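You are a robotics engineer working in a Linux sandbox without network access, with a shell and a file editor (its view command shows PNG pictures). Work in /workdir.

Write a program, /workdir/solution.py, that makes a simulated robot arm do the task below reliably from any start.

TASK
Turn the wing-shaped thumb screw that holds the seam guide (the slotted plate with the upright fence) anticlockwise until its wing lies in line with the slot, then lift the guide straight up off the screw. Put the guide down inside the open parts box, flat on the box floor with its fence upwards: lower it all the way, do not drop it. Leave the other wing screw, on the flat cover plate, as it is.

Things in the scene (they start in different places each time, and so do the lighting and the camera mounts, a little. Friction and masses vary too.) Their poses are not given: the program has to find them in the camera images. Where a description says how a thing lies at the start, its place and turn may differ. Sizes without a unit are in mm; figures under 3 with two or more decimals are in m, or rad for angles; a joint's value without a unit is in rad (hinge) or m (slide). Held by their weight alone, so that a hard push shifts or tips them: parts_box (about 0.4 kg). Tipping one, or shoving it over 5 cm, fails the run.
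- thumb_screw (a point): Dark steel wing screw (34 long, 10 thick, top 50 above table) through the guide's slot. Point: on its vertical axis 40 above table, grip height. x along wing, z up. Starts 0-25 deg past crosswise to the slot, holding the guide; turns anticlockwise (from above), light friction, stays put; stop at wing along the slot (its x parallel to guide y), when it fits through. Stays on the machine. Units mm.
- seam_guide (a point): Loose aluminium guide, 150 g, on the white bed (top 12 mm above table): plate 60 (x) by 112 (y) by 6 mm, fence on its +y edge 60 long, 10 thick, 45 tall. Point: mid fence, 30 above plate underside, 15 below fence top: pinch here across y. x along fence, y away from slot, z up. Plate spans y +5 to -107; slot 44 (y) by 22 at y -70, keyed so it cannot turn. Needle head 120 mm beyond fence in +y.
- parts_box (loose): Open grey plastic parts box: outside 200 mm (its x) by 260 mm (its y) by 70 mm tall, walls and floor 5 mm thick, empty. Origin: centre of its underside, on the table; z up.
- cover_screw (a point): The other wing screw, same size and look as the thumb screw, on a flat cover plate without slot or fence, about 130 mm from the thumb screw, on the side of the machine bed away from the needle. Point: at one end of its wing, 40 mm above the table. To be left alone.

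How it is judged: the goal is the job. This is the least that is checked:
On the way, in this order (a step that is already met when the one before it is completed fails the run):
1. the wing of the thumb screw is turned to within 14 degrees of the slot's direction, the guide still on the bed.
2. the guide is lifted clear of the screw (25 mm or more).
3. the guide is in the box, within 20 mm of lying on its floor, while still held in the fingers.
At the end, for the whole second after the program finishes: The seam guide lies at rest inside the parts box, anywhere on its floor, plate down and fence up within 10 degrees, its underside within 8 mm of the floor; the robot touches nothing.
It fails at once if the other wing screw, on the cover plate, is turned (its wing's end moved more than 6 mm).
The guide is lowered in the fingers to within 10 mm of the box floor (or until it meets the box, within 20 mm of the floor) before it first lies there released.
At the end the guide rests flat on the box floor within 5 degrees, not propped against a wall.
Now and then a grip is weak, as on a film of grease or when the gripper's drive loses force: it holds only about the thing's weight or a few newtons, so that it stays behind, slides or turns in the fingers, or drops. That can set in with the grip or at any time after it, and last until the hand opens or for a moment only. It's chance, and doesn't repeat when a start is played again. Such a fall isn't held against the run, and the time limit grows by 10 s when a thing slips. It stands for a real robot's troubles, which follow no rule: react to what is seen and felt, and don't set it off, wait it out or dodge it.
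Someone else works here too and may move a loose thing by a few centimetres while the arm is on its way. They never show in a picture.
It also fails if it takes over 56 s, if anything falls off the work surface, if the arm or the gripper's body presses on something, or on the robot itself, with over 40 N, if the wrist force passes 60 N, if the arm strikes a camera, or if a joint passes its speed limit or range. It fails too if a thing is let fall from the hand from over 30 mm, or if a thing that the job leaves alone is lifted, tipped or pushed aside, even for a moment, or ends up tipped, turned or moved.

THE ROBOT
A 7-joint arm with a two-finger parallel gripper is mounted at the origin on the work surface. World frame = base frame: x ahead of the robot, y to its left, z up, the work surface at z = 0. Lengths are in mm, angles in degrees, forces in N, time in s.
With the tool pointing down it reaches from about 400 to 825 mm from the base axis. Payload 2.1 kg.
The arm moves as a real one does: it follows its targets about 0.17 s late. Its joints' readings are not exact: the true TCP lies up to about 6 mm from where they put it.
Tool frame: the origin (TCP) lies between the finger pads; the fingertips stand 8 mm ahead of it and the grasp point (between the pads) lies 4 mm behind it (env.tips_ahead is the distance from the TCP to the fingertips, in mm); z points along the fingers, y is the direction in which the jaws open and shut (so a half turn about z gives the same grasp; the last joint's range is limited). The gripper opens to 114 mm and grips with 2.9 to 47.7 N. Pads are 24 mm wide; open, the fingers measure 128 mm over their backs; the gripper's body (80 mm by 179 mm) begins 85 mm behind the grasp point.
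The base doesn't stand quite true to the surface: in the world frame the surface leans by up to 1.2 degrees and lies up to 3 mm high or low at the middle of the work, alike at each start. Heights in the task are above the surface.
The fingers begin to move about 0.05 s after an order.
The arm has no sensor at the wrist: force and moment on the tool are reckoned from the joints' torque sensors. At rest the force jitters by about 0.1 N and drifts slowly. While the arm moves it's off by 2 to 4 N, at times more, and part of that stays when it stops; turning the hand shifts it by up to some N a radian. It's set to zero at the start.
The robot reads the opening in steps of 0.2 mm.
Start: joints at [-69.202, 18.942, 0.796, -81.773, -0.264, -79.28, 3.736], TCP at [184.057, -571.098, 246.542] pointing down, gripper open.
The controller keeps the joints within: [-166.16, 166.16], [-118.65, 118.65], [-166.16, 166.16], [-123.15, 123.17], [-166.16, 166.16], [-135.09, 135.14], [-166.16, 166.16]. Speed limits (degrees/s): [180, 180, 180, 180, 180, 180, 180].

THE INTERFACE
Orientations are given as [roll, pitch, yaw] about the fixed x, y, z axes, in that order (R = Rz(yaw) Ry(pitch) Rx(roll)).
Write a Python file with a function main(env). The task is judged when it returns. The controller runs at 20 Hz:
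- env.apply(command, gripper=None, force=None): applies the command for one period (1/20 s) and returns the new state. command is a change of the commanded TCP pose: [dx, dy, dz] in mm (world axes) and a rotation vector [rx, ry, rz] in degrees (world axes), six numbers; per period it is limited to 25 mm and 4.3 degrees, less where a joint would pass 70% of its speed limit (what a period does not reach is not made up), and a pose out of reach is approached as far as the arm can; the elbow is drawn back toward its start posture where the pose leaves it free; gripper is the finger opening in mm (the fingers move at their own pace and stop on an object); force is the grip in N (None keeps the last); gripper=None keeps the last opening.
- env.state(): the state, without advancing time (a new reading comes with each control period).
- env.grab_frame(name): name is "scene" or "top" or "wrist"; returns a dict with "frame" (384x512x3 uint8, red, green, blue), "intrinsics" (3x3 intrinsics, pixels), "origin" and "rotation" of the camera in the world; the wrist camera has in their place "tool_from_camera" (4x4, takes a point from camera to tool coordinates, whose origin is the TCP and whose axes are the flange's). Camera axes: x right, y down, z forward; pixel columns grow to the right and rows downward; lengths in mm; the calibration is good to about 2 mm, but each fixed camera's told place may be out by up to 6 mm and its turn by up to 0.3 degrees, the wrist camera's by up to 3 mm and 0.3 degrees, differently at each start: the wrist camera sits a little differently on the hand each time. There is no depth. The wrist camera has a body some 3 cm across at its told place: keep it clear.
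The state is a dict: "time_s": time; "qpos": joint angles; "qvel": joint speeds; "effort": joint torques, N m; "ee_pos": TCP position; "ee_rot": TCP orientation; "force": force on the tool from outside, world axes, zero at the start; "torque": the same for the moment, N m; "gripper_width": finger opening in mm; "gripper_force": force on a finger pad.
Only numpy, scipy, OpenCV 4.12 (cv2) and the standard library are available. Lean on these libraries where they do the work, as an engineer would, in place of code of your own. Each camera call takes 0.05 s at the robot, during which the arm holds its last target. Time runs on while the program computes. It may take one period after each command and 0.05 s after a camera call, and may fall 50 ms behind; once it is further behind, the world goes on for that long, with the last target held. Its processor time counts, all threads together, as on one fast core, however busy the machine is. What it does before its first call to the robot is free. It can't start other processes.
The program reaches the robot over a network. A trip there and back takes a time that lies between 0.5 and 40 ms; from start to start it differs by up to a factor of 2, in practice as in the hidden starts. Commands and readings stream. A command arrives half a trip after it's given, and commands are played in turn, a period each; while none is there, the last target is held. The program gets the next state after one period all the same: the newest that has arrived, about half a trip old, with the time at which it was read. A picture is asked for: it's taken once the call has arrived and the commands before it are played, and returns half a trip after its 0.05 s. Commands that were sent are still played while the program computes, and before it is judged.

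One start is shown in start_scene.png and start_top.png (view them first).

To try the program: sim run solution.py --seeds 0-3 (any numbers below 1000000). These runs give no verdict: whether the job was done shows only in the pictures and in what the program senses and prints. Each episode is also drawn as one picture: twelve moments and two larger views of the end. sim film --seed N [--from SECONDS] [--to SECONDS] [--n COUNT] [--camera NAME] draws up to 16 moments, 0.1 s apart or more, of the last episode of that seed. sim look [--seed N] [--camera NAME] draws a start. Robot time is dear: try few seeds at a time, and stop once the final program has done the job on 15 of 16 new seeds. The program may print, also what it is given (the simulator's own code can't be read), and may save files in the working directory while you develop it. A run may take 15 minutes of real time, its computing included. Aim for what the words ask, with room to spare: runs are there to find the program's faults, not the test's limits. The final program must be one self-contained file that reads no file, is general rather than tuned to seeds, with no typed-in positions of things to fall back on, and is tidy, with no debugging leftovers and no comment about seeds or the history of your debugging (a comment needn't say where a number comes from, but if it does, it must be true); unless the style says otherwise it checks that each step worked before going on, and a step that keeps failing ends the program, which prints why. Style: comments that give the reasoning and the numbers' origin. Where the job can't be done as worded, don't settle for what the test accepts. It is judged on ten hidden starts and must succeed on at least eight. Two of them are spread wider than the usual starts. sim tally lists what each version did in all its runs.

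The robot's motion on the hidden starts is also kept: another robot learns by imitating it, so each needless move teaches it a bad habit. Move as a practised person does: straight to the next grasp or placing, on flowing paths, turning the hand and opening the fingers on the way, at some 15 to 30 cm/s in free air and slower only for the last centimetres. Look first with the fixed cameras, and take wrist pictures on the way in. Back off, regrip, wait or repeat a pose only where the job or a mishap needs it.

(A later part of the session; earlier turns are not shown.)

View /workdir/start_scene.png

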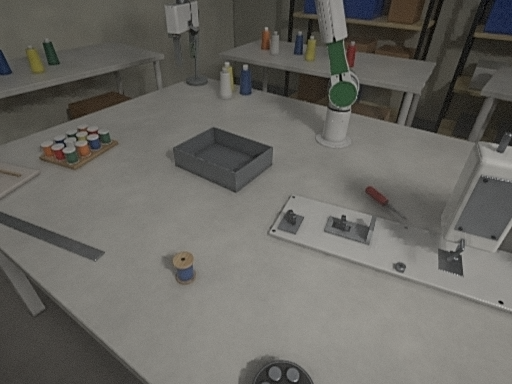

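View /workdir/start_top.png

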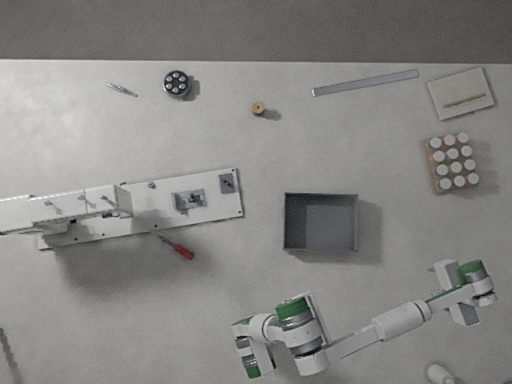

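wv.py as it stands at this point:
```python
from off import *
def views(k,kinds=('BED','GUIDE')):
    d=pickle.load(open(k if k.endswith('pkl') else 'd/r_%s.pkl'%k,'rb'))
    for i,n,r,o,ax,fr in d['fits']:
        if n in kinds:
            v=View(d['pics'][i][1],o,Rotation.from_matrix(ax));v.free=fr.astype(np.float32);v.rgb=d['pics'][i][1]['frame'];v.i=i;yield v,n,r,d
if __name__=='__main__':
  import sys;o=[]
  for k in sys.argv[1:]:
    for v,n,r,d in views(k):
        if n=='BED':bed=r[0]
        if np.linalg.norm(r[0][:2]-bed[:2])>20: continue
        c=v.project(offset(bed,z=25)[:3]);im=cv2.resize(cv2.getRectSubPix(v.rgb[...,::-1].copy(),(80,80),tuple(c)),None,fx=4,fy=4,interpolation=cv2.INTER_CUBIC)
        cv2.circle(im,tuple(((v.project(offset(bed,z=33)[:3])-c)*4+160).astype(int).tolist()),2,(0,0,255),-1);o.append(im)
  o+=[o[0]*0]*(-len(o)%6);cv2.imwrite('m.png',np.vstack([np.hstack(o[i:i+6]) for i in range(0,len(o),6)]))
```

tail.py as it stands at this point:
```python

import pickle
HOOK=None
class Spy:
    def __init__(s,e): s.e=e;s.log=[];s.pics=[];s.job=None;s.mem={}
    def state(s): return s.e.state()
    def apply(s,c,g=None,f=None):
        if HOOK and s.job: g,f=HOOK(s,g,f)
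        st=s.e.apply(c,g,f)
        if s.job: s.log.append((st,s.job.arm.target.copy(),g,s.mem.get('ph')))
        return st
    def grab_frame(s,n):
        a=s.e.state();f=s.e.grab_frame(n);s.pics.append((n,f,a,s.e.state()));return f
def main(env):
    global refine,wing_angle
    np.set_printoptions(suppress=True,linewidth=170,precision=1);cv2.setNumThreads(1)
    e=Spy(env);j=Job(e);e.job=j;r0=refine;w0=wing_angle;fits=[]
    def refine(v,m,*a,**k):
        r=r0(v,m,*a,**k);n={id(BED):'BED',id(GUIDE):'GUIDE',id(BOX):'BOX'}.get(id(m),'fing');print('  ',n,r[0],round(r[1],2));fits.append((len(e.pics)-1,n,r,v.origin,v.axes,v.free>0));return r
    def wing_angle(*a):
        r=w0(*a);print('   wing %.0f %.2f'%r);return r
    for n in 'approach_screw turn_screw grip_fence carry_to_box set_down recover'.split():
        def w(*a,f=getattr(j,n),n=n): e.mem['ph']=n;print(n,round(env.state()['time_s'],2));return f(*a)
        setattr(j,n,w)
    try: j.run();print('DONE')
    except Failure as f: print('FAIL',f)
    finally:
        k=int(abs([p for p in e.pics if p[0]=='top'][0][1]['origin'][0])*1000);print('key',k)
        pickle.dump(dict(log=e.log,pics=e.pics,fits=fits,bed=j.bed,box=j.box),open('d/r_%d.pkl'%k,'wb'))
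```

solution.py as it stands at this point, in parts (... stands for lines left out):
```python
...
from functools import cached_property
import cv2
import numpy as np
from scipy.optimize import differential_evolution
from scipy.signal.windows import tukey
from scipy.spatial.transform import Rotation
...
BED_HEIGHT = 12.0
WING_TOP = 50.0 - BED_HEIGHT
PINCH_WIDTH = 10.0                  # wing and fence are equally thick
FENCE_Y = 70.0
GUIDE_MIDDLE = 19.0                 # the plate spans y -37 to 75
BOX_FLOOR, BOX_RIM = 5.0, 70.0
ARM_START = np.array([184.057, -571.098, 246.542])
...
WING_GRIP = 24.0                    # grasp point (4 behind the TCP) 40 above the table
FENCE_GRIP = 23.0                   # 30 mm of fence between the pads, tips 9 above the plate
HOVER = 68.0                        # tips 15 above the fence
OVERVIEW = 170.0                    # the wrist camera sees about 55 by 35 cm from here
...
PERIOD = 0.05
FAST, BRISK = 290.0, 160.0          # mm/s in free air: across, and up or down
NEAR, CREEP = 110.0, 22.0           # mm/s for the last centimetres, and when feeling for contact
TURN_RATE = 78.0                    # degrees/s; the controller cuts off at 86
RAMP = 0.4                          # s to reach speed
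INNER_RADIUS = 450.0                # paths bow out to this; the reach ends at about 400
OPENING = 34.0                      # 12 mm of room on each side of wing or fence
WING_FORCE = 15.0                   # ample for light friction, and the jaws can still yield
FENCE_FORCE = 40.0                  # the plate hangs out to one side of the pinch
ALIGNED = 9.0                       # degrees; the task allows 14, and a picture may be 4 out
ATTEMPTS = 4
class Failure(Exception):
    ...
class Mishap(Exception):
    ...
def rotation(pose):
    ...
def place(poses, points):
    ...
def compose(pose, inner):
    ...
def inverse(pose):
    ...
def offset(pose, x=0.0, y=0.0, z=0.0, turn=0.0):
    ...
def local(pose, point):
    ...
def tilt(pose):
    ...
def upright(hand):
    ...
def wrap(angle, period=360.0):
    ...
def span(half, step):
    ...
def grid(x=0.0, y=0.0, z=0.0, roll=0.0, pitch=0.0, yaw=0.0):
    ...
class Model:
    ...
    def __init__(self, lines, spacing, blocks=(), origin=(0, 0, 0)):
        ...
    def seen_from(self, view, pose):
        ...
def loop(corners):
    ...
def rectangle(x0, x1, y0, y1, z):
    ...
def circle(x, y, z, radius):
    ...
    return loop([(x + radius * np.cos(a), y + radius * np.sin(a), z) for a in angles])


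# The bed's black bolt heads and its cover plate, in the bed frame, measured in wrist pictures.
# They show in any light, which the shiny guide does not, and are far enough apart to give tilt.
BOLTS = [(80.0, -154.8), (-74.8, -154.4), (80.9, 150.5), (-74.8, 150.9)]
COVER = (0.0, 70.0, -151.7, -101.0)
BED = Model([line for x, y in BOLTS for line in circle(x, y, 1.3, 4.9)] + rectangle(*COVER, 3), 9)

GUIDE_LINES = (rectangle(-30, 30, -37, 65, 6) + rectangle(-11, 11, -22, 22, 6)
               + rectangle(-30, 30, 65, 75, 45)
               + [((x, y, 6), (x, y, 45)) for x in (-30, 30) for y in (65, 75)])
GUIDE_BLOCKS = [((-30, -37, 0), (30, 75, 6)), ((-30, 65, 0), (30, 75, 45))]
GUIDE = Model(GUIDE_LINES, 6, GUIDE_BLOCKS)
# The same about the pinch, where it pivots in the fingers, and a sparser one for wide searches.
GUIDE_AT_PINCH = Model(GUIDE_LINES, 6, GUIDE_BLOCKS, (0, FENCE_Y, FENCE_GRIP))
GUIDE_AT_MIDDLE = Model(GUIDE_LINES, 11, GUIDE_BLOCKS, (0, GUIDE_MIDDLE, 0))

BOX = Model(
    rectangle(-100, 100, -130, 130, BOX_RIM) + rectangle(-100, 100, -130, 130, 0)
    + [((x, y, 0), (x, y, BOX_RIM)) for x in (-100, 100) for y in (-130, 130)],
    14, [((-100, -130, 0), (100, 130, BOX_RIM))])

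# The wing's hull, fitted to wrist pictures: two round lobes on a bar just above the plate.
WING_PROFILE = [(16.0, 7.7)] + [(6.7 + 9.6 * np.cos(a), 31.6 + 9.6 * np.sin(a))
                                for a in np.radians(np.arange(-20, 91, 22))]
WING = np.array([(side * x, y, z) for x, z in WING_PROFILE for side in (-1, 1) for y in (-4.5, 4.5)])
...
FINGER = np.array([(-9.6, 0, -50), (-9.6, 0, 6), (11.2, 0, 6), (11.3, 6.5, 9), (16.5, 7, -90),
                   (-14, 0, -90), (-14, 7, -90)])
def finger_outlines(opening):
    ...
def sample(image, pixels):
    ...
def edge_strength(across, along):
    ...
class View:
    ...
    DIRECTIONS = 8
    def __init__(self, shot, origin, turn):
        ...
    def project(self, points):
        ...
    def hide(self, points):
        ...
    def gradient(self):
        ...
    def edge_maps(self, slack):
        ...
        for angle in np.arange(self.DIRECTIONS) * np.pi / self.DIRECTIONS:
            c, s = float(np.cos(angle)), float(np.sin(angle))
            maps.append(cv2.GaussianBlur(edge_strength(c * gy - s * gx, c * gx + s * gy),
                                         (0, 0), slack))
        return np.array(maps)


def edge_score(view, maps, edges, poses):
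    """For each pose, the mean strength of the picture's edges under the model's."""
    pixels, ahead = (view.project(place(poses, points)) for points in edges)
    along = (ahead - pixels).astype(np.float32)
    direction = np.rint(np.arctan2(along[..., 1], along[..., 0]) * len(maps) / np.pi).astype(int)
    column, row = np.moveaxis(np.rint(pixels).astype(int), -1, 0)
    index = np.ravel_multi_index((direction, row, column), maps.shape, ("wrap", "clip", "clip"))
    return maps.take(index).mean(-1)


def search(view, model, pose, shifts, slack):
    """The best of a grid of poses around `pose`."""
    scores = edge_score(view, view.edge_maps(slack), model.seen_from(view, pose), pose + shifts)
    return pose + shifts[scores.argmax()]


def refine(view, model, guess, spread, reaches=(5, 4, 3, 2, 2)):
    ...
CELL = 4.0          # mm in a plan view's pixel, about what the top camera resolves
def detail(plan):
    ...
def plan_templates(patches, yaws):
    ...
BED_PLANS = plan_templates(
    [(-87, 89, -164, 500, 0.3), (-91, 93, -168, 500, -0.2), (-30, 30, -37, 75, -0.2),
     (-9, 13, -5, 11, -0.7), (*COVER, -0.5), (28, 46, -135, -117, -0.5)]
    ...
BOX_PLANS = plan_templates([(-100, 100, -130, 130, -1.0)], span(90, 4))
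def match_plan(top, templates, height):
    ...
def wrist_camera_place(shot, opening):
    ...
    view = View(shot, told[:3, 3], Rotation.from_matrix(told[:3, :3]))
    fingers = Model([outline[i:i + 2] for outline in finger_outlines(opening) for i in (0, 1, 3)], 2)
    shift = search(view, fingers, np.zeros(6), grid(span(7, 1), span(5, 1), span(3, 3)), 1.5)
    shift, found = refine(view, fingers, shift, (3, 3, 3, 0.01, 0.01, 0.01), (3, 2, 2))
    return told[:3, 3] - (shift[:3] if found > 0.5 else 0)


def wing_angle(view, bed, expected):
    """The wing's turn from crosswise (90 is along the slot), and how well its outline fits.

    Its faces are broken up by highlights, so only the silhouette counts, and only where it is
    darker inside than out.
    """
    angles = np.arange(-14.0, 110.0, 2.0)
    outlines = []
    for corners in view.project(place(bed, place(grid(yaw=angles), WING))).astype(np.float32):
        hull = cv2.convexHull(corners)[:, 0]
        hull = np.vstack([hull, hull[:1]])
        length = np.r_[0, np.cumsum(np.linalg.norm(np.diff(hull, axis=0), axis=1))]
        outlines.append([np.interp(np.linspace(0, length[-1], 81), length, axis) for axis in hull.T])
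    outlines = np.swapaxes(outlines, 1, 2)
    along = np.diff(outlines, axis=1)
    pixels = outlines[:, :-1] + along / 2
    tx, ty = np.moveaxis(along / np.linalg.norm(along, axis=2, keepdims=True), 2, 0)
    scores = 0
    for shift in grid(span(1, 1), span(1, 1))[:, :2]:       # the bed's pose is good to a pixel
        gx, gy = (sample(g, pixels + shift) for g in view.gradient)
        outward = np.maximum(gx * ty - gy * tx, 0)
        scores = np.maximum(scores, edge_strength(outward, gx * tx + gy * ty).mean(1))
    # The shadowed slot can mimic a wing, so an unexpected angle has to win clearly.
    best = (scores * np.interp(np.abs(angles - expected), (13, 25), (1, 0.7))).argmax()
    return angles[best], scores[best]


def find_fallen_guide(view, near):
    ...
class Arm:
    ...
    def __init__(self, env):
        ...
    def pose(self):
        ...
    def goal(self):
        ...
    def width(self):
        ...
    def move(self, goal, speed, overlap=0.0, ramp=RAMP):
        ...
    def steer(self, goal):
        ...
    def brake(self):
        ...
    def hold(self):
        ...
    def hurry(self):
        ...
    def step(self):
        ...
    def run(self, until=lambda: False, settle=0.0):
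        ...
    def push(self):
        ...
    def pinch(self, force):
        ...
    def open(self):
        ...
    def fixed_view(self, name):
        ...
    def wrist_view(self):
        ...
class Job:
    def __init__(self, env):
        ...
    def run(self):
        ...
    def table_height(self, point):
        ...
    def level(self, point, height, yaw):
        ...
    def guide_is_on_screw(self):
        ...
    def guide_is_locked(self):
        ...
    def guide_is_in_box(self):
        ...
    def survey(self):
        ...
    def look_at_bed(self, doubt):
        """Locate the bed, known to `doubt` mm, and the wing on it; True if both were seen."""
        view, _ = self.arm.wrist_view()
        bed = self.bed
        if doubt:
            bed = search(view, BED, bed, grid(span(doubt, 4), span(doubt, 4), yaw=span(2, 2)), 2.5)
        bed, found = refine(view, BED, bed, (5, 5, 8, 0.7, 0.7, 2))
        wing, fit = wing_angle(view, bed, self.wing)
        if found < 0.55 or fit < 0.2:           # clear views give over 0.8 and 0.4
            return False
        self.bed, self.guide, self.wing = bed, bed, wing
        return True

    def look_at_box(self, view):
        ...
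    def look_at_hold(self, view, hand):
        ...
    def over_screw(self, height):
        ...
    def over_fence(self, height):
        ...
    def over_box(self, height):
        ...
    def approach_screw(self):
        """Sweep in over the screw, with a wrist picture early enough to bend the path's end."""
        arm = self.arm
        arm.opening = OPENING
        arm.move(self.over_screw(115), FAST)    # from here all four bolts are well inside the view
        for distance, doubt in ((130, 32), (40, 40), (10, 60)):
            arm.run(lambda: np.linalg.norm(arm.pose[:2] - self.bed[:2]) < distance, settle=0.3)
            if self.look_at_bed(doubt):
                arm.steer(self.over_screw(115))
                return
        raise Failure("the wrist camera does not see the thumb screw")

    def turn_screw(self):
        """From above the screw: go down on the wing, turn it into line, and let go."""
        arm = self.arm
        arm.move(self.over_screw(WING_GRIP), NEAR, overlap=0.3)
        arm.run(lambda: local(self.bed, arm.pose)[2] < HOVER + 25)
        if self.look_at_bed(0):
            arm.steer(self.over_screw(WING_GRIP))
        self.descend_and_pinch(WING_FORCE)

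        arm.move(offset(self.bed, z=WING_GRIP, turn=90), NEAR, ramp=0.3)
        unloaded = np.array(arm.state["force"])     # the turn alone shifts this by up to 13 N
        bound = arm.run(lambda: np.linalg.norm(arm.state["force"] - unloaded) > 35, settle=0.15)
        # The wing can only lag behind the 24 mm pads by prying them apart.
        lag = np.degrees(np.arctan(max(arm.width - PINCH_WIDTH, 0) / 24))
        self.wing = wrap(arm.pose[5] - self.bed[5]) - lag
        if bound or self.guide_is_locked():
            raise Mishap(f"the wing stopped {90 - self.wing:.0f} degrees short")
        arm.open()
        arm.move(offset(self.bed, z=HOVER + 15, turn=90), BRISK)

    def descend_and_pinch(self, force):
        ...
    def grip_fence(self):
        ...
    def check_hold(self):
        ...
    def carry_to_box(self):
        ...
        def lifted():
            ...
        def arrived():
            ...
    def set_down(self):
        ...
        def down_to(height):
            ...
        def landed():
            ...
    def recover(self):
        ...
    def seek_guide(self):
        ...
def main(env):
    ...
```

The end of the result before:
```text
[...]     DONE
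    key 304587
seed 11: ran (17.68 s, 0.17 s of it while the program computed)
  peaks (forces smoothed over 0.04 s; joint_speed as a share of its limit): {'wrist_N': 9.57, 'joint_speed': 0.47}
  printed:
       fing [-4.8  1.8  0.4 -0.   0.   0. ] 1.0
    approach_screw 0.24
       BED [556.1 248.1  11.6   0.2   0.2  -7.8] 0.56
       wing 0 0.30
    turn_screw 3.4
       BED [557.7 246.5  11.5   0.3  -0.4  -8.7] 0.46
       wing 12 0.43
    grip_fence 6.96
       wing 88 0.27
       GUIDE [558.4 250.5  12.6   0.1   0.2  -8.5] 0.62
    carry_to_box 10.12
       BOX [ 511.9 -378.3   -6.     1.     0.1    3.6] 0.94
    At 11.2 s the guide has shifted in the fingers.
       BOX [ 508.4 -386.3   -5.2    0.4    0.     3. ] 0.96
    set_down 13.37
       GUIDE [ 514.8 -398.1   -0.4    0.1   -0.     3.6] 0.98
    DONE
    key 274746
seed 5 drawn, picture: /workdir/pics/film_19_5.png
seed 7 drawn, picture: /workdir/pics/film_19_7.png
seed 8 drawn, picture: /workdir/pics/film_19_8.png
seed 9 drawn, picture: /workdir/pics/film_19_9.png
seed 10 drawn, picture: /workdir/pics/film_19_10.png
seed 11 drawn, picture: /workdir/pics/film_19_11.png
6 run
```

```bash
cd /workdir; python3 -c "
from wv import *
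o=[np.vstack([draw(v,[({'BED':BED,'GUIDE':GUIDE}[n],r[0],(0,255,0))]) for v,n,r,d in list(views(k))[:3]]) for k in ('278094','274746')]
cv2.imwrite('m2.png',np.hstack(o))"
```

View /workdir/m2.png

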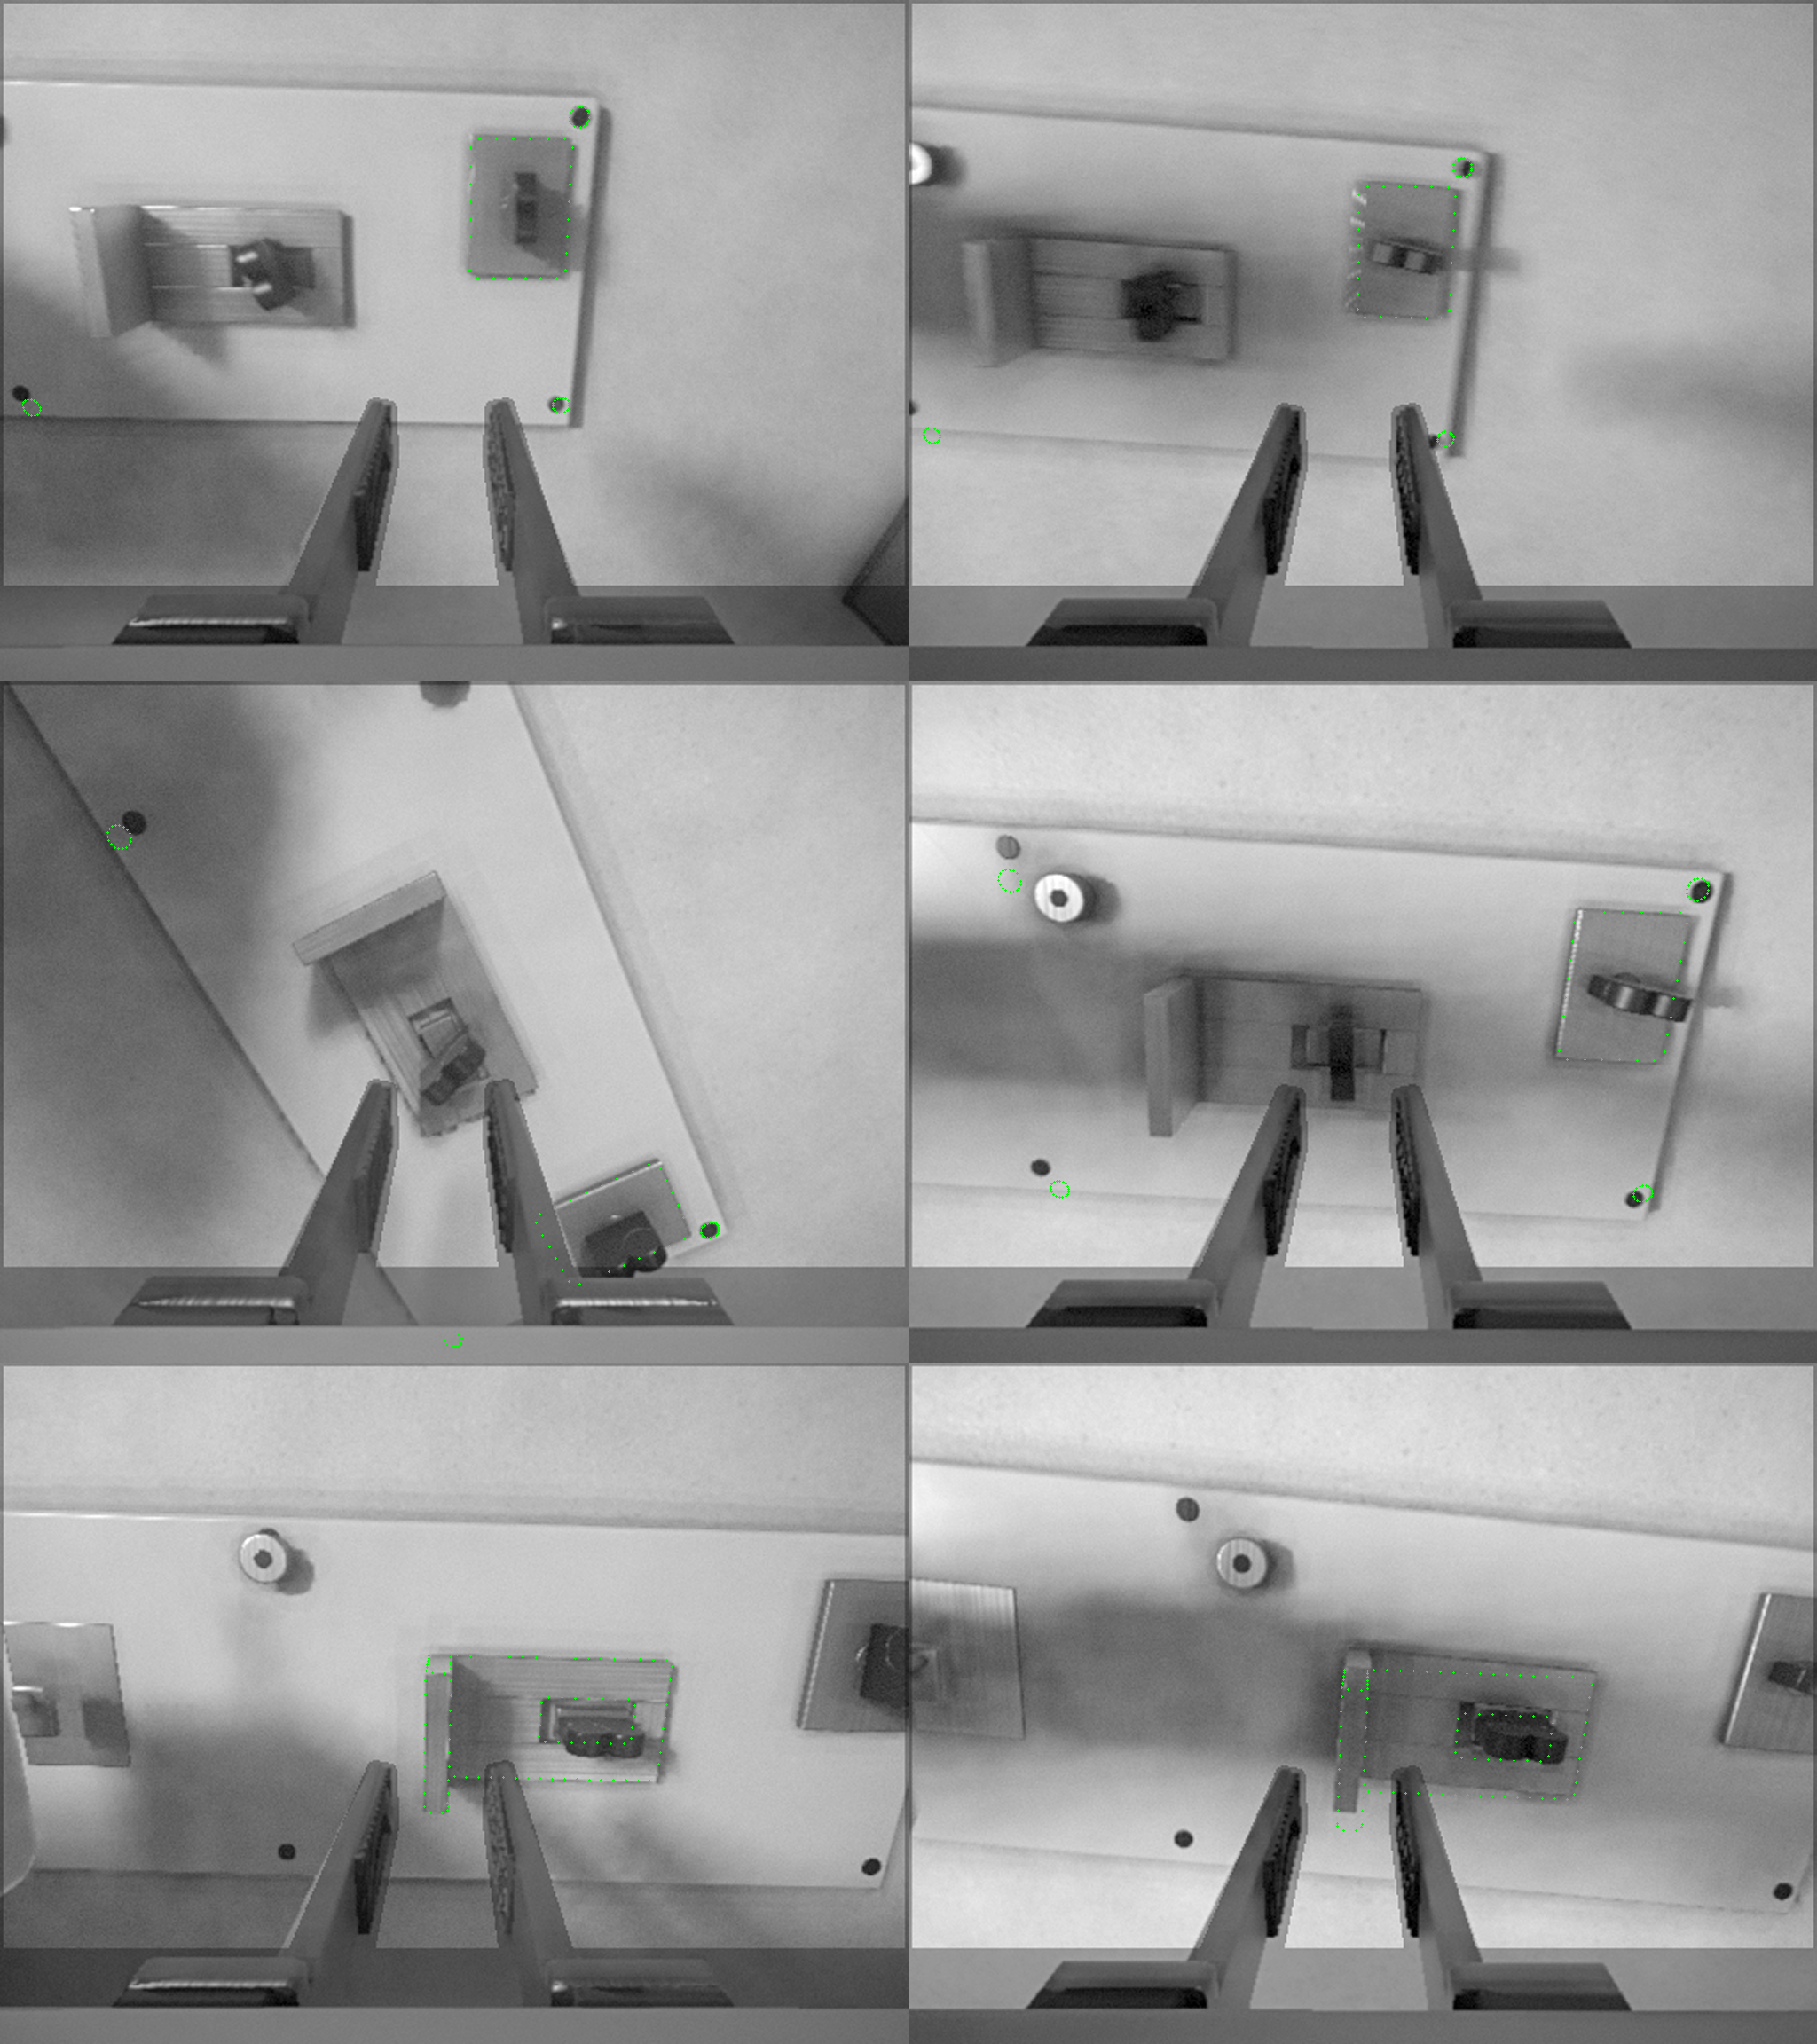

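```bash
cd /workdir; cat > ed.py <<'E'
exec(open('edlib.py').read())
rep('''BED = Model([line for x, y in BOLTS for line in circle(x, y, 1.3, 4.9)] + rectangle(*COVER, 3), 9)
''','''BED_LINES = [line for x, y in BOLTS for line in circle(x, y, 1.3, 4.9)] + rectangle(*COVER, 3)
BED = Model(BED_LINES, 9)
BED_OUTLINE = (-88.0, 90.0, -163.0, 170.0)      # it runs on beyond the last figure
''')
rep('''
BOX = Model(''','''# Small marks are easily missed from a rough guess; the long edges lead the fit to them.
BED_WITH_GUIDE = Model(BED_LINES + GUIDE_LINES + rectangle(*BED_OUTLINE, 0)[:3], 11)

BOX = Model(''')
between('def edge_score','def search','''def edge_score(view, maps, edges, poses):
    """For each pose, the mean strength of the picture's edges under the model's."""
    frames = np.dstack([rotation(poses).as_matrix(), poses[:, :3] - view.origin])
    cameras = (view.intrinsics @ view.axes.T @ frames).swapaxes(0, 1).astype(np.float32)
    rays = [cameras @ np.c_[points, np.ones(len(points))].T.astype(np.float32) for points in edges]
    pixels, ahead = (ray[:2] / np.maximum(ray[2], 1) for ray in rays)
    direction = np.arctan2(*(ahead - pixels)[::-1]) * (len(maps) / np.pi)
    cells = np.rint([direction, pixels[1], pixels[0]]).astype(int)
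    return maps.take(np.ravel_multi_index(cells, maps.shape, ("wrap", "clip", "clip"))).mean(-1)


''')
rep('''def wing_angle(''','''def find_bed(view, guess, doubt):
    """The bed's pose from a guess within `doubt` mm and 3 degrees, and the share of marks found."""
    shifts = grid(span(doubt, 4), span(doubt, 4), yaw=span(3, 1.5))
    bed = search(view, BED_WITH_GUIDE, guess, shifts, 2.5)
    bed, _ = refine(view, BED_WITH_GUIDE, bed, (4, 4, 5, 0.4, 0.4, 1), (6, 4, 3))
    # The guide has a few mm of play around the screw, so the last word goes to the fixed marks.
    return refine(view, BED, bed, (4, 4, 5, 0.6, 0.6, 1), (4, 3, 2, 2))


def wing_angle(''')
between('''        bed = self.bed
        if doubt:''','''        wing, fit =''','''        bed, found = find_bed(view, self.bed, doubt)
''')
rep("self.look_at_bed(0)","self.look_at_bed(12)")
rep("((130, 32), (40, 40), (10, 60))","((110, 32), (35, 40), (10, 60))")
rep('''            if self.look_at_bed(doubt):
''','''            if self.look_at_bed(doubt):
                self.wing = np.clip(self.wing, 0, 25)   # the task's range; this picture is blurred
''')
open('solution.py','w').write(s)
E
python3 ed.py; cat > bt.py <<'E'
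from wv import *
rng=np.random.default_rng(0)
import sys
for f in sorted(glob.glob('d/r_*')):
    vs=list({v.i:(v,d) for v,n,r,d in views(f,['BED'])}.values())[:2];d=vs[0][1]
    tp=[p for p in d['pics'] if p[0]=='top'][0];b0,_=match_plan(Arm(Fake(tp[1],tp[2])).fixed_view(''),BED_PLANS,12)
    t=time.time();b1,f1=find_bed(vs[0][0],b0,32);t=time.time()-t;b2,f2=find_bed(vs[1][0],b1,12)
    e1=[];e2=[]
    for k in range(10):
        g=np.r_[b2[:2],12,0,0,b2[5]]+rng.uniform(-1,1,6)*[28,28,2,0,0,3];e1.append(find_bed(vs[0][0],g,32)[0]-b2)
        g=b1+rng.uniform(-1,1,6)*[10,10,3,.5,.5,3];e2.append(find_bed(vs[1][0],g,12)[0]-b2)
    print(f[4:10],(b0-b2)[[0,1,5]].round(1),'%.2f %.2f t%.3f'%(f1,f2,t),b2[2:5].round(1),np.abs(e1).max(0)[[0,1,2,5]].round(1),np.abs(e2).max(0)[[0,1,2,5]].round(1),'%d %.2f'%wing_angle(vs[0][0],b1,12.5),'%d %.2f'%wing_angle(vs[1][0],b2,12.5),'%d %.2f'%wing_angle(next(views(f,['GUIDE']))[0],b2,90))
E
python3 bt.py
```

```text
264324 [-0.6  1.3  0.8] 0.97 0.99 t0.059 [13.4  0.   0.9] [0.7 1.7 1.9 0.3] [0.3 0.7 0.1 0.1] 26 0.71 18 0.72 90 0.59
267683 [-8.  15.3  0.3] 0.97 0.98 t0.038 [14.1  0.6  0.6] [0.3 0.5 1.1 0.1] [0.  0.1 0.1 0. ] 10 0.49 12 0.56 92 0.66
268771 [-6.5  3.3  0.1] 0.96 0.88 t0.044 [12.4  0.4  0.9] [1.5 1.9 0.9 0.1] [0.1 0.1 0.1 0. ] 6 0.66 6 0.75 92 0.61
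274746 [-8.8  4.1  1.5] 0.85 0.98 t0.025 [13.7  0.1  0.7] [1.1 3.9 2.8 0.3] [0.2 0.7 0.6 0.1] 8 0.54 4 0.76 92 0.61
277550 [-1.1  2.9  1.6] 1.00 0.92 t0.061 [10.3  0.2  0.4] [2.3 0.8 1.3 0.1] [0.1 0.1 0.2 0.1] 2 0.59 4 0.69 90 0.71
278094 [7.5 5.3 0.4] 0.95 0.98 t0.029 [13.9  0.5  1.2] [1.7 2.9 1.3 0.4] [1.6 2.3 1.8 0.4] 18 0.48 22 0.59 90 0.76
279164 [10.9  4.1  0.1] 0.93 0.99 t0.028 [11.6  0.2  0.7] [1.3 0.6 0.9 0.1] [0.1 0.1 0.1 0. ] 0 0.58 4 0.74 92 0.65
284984 [ 7.4  4.  -0.3] 0.99 0.99 t0.037 [12.1  0.5  0.9] [0.4 0.3 0.3 0.1] [0.9 0.4 0.1 0.3] 18 0.70 18 0.68 90 0.64
292201 [ 0.  -4.6  0.8] 0.94 0.98 t0.033 [10.6  0.8  0.7] [0.7 0.4 0.4 0.1] [0.1 0.  0.1 0. ] 8 0.63 6 0.78 92 0.61
299595 [-0.4 -0.3  0.2] 0.96 0.91 t0.030 [15.5  0.4  0.5] [1.2 0.7 4.4 0.1] [0.4 0.1 0.4 0.2] 14 0.75 10 0.80 88 0.61
304587 [1.7 5.9 0.7] 0.99 0.89 t0.030 [11.7  0.6  0.8] [1.2 0.2 0.3 0.1] [0.1 0.1 0.1 0. ] 24 0.68 20 0.75 90 0.60
304737 [0.5 0.5 1.6] 0.94 0.89 t0.052 [11.1  0.6  1. ] [0.7 0.5 0.3 0.1] [1.4 0.7 1.3 0.2] 8 0.64 10 0.75 92 0.69
```

```bash
cd /workdir; sed -i "s|.get(id(m),'fing');print('  ',n,r\[0\],round(r\[1\],2))|.get(id(m),'x');n!='x' and print('  ',n,r[0],round(r[1],2))|" tail.py; cat solution.py tail.py > dev.py; sim run dev.py --seeds 9,11,12,13,14,24
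```

```text
seed 9: ran (16.88 s, 0.17 s of it while the program computed)
  peaks (forces smoothed over 0.04 s; joint_speed as a share of its limit): {'wrist_N': 6.41, 'joint_speed': 0.42}; upsets: ['parts_box was moved 22 mm at 12.7 s']
  printed:
    approach_screw 0.23
       BED [573.9 245.2  14.9   0.6   0.2   6. ] 0.99
       wing 16 0.46
    turn_screw 3.56
       BED [572.6 242.6  13.9   0.6   0.3   5.7] 0.92
       wing 24 0.59
    grip_fence 6.72
       wing 90 0.74
       GUIDE [573.9 245.2  15.7   0.6   0.2   5.7] 0.94
    carry_to_box 9.88
       BOX [ 492.  -260.8   -5.6   -0.3   -0.6   79.9] 0.54
       BOX [ 436.8 -260.3   -2.3    0.5   -0.7   77.9] 0.74
    set_down 12.72
       GUIDE [ 439.4 -270.3    1.5    0.3    0.4  -11.9] 0.99
    DONE
    key 278094
seed 11: ran (17.82 s, 0.12 s of it while the program computed)
  peaks (forces smoothed over 0.04 s; joint_speed as a share of its limit): {'wrist_N': 10.58, 'joint_speed': 0.42}
  printed:
    approach_screw 0.23
       BED [565.3 247.8  15.4   0.4  -0.  -11.5] 0.9
       wing 2 0.54
    turn_screw 3.44
       BED [564.7 248.1  13.7   0.1   0.8 -11.5] 0.96
       wing 4 0.78
    grip_fence 7.0
       wing 94 0.66
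       GUIDE [564.8 250.5  15.3   0.2   0.9 -11.2] 0.88
    carry_to_box 10.16
       BOX [ 513.3 -375.9   -4.5    1.1    0.5    3.5] 0.9
       BOX [ 505.8 -387.1   -0.3    0.4    0.9    4.6] 0.88
    set_down 13.41
       GUIDE [ 514.2 -395.5    0.     0.3    0.5    3.6] 1.01
    DONE
    key 274746
seed 12: ran (16.86 s, 0.19 s of it while the program computed)
  peaks (forces smoothed over 0.04 s; joint_speed as a share of its limit): {'wrist_N': 11.59, 'joint_speed': 0.43}
  printed:
    approach_screw 0.24
       BED [592.3 178.2  13.    0.5   0.8  -8.2] 0.95
       wing 4 0.49
    turn_screw 3.47
       BED [591.7 178.3  13.1   0.6   0.7  -8.1] 0.97
       wing 6 0.64
    grip_fence 6.83
       wing 90 0.77
       GUIDE [591.4 177.5  13.6   0.7   0.8  -8.2] 0.9
    carry_to_box 9.99
       BOX [ 597.5 -273.1   -3.6    0.5   -0.8   80.9] 0.62
       BOX [ 588.3 -281.6   -5.     0.7   -0.8   80.2] 0.66
    set_down 12.64
       GUIDE [ 594.5 -291.1    0.7    0.9    0.5   -9.4] 0.99
    DONE
    key 287204
seed 13: ran (18.28 s, 0.19 s of it while the program computed)
  peaks (forces smoothed over 0.04 s; joint_speed as a share of its limit): {'wrist_N': 13.04, 'joint_speed': 0.42}; upsets: ['parts_box was moved 32 mm at 1.6 s']
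  printed:
    approach_screw 0.25
       BED [582.4 300.5  13.9  -0.6  -0.2  -6.2] 0.75
       wing 2 0.57
    turn_screw 3.77
       BED [583.4 303.5  16.4   0.2   0.4  -6.2] 0.99
       wing 4 0.56
    grip_fence 7.29
       wing 90 0.77
       GUIDE [581.9 306.4  16.7   0.2   0.4  -6.6] 0.91
    carry_to_box 10.46
       BOX [ 482.6 -339.2   -3.2    0.9    0.1   -9.9] 0.93
       BOX [ 475.4 -347.4    2.     0.4    0.5  -10.4] 0.63
    set_down 13.81
       GUIDE [ 479.6 -358.2    1.8    0.6    0.5  -10.1] 0.98
    DONE
    key 302033
seed 14: ran (16.98 s, 0.12 s of it while the program computed)
  peaks (forces smoothed over 0.04 s; joint_speed as a share of its limit): {'wrist_N': 10.48, 'joint_speed': 0.43}
  printed:
    approach_screw 0.24
       BED [643.8  65.5  12.    0.7   0.3   7.5] 0.94
       wing 20 0.47
    turn_screw 3.1
       BED [642.9  66.4  10.5   0.5   0.6   7.6] 0.97
       wing 22 0.52
    grip_fence 6.27
       wing 88 0.66
       GUIDE [644.4  66.2  12.7   0.5   0.7   7.5] 0.88
    carry_to_box 9.43
       BOX [ 608.6 -333.    -4.8   -0.     0.7  -85.2] 0.53
       BOX [ 602.9 -344.5   -3.1   -0.7    0.1  -86.3] 0.64
    set_down 11.97
       GUIDE [ 603.  -363.3   -1.6    0.3    0.6    3.6] 0.97
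    DONE
    key 298812
seed 24: ran (16.98 s, 0.12 s of it while the program computed)
  peaks (forces smoothed over 0.04 s; joint_speed as a share of its limit): {'wrist_N': 10.36, 'joint_speed': 0.46}; upsets: ['parts_box was moved 35 mm at 11.9 s']
  printed:
    approach_screw 0.23
       BED [408.9 148.1  14.3   0.5   0.4  -0.2] 0.97
       wing 4 0.74
    turn_screw 3.0
       BED [409.4 145.   13.3   0.7   0.4  -0.5] 0.98
       wing 4 0.82
    grip_fence 6.47
       wing 90 0.65
       GUIDE [409.5 145.5  12.7   0.7   0.4  -0.5] 0.89
    carry_to_box 9.63
       BOX [ 644.5 -270.3   -8.7    1.1    0.2   10.2] 1.0
       BOX [ 612.1 -293.1   -7.     0.5    0.2    9.5] 0.8
    set_down 12.37
       GUIDE [ 616.8 -311.2   -0.6    0.9    0.     9.6] 0.98
    DONE
    key 289629
seed 9 drawn, picture: /workdir/pics/film_25_9.png
seed 11 drawn, picture: /workdir/pics/film_25_11.png
seed 12 drawn, picture: /workdir/pics/film_25_12.png
seed 13 drawn, picture: /workdir/pics/film_25_13.png
seed 14 drawn, picture: /workdir/pics/film_25_14.png
seed 24 drawn, picture: /workdir/pics/film_25_24.png
6 run
```

```bash
cd /workdir; cat > bx.py <<'E'
from wv import *
o=[]
for k in ('278094','287204','298812'):
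    vs=list(views(k,['BOX']));d=vs[0][3];tp=[p for p in d['pics'] if p[0]=='top'][0];top=Arm(Fake(tp[1],tp[2])).fixed_view('');b,s=match_plan(top,BOX_PLANS,70);print(b,s,match_plan(top,{a:t for a,t in BOX_PLANS.items() if abs(a)<45},70))
    o.append(np.vstack([draw(top,[(BOX,offset(b,z=-70),(0,255,0))])[200:600,400:1000],draw(vs[0][0],[(BOX,vs[0][2][0],(0,255,0))])[100:500,:600],cv2.resize(draw(vs[1][0],[(BOX,vs[1][2][0],(0,255,0))],1),(600,450))]))
cv2.imwrite('m.png',np.hstack(o))
E
python3 bx.py
```

View /workdir/m.png

```text
[ 444. -252.   70.    0.    0.   78.] 0.5063952207565308 (array([ 468., -288.,   70.,    0.,    0.,  -10.]), 0.4883005619049072)
[ 592. -276.   70.    0.    0.   82.] 0.5138248205184937 (array([ 616., -308.,   70.,    0.,    0.,  -10.]), 0.5110124945640564)
[ 540. -344.   70.    0.    0.  -86.] 0.49518752098083496 (array([ 572., -372.,   70.,    0.,    0.,    2.]), 0.487111359834671)
```

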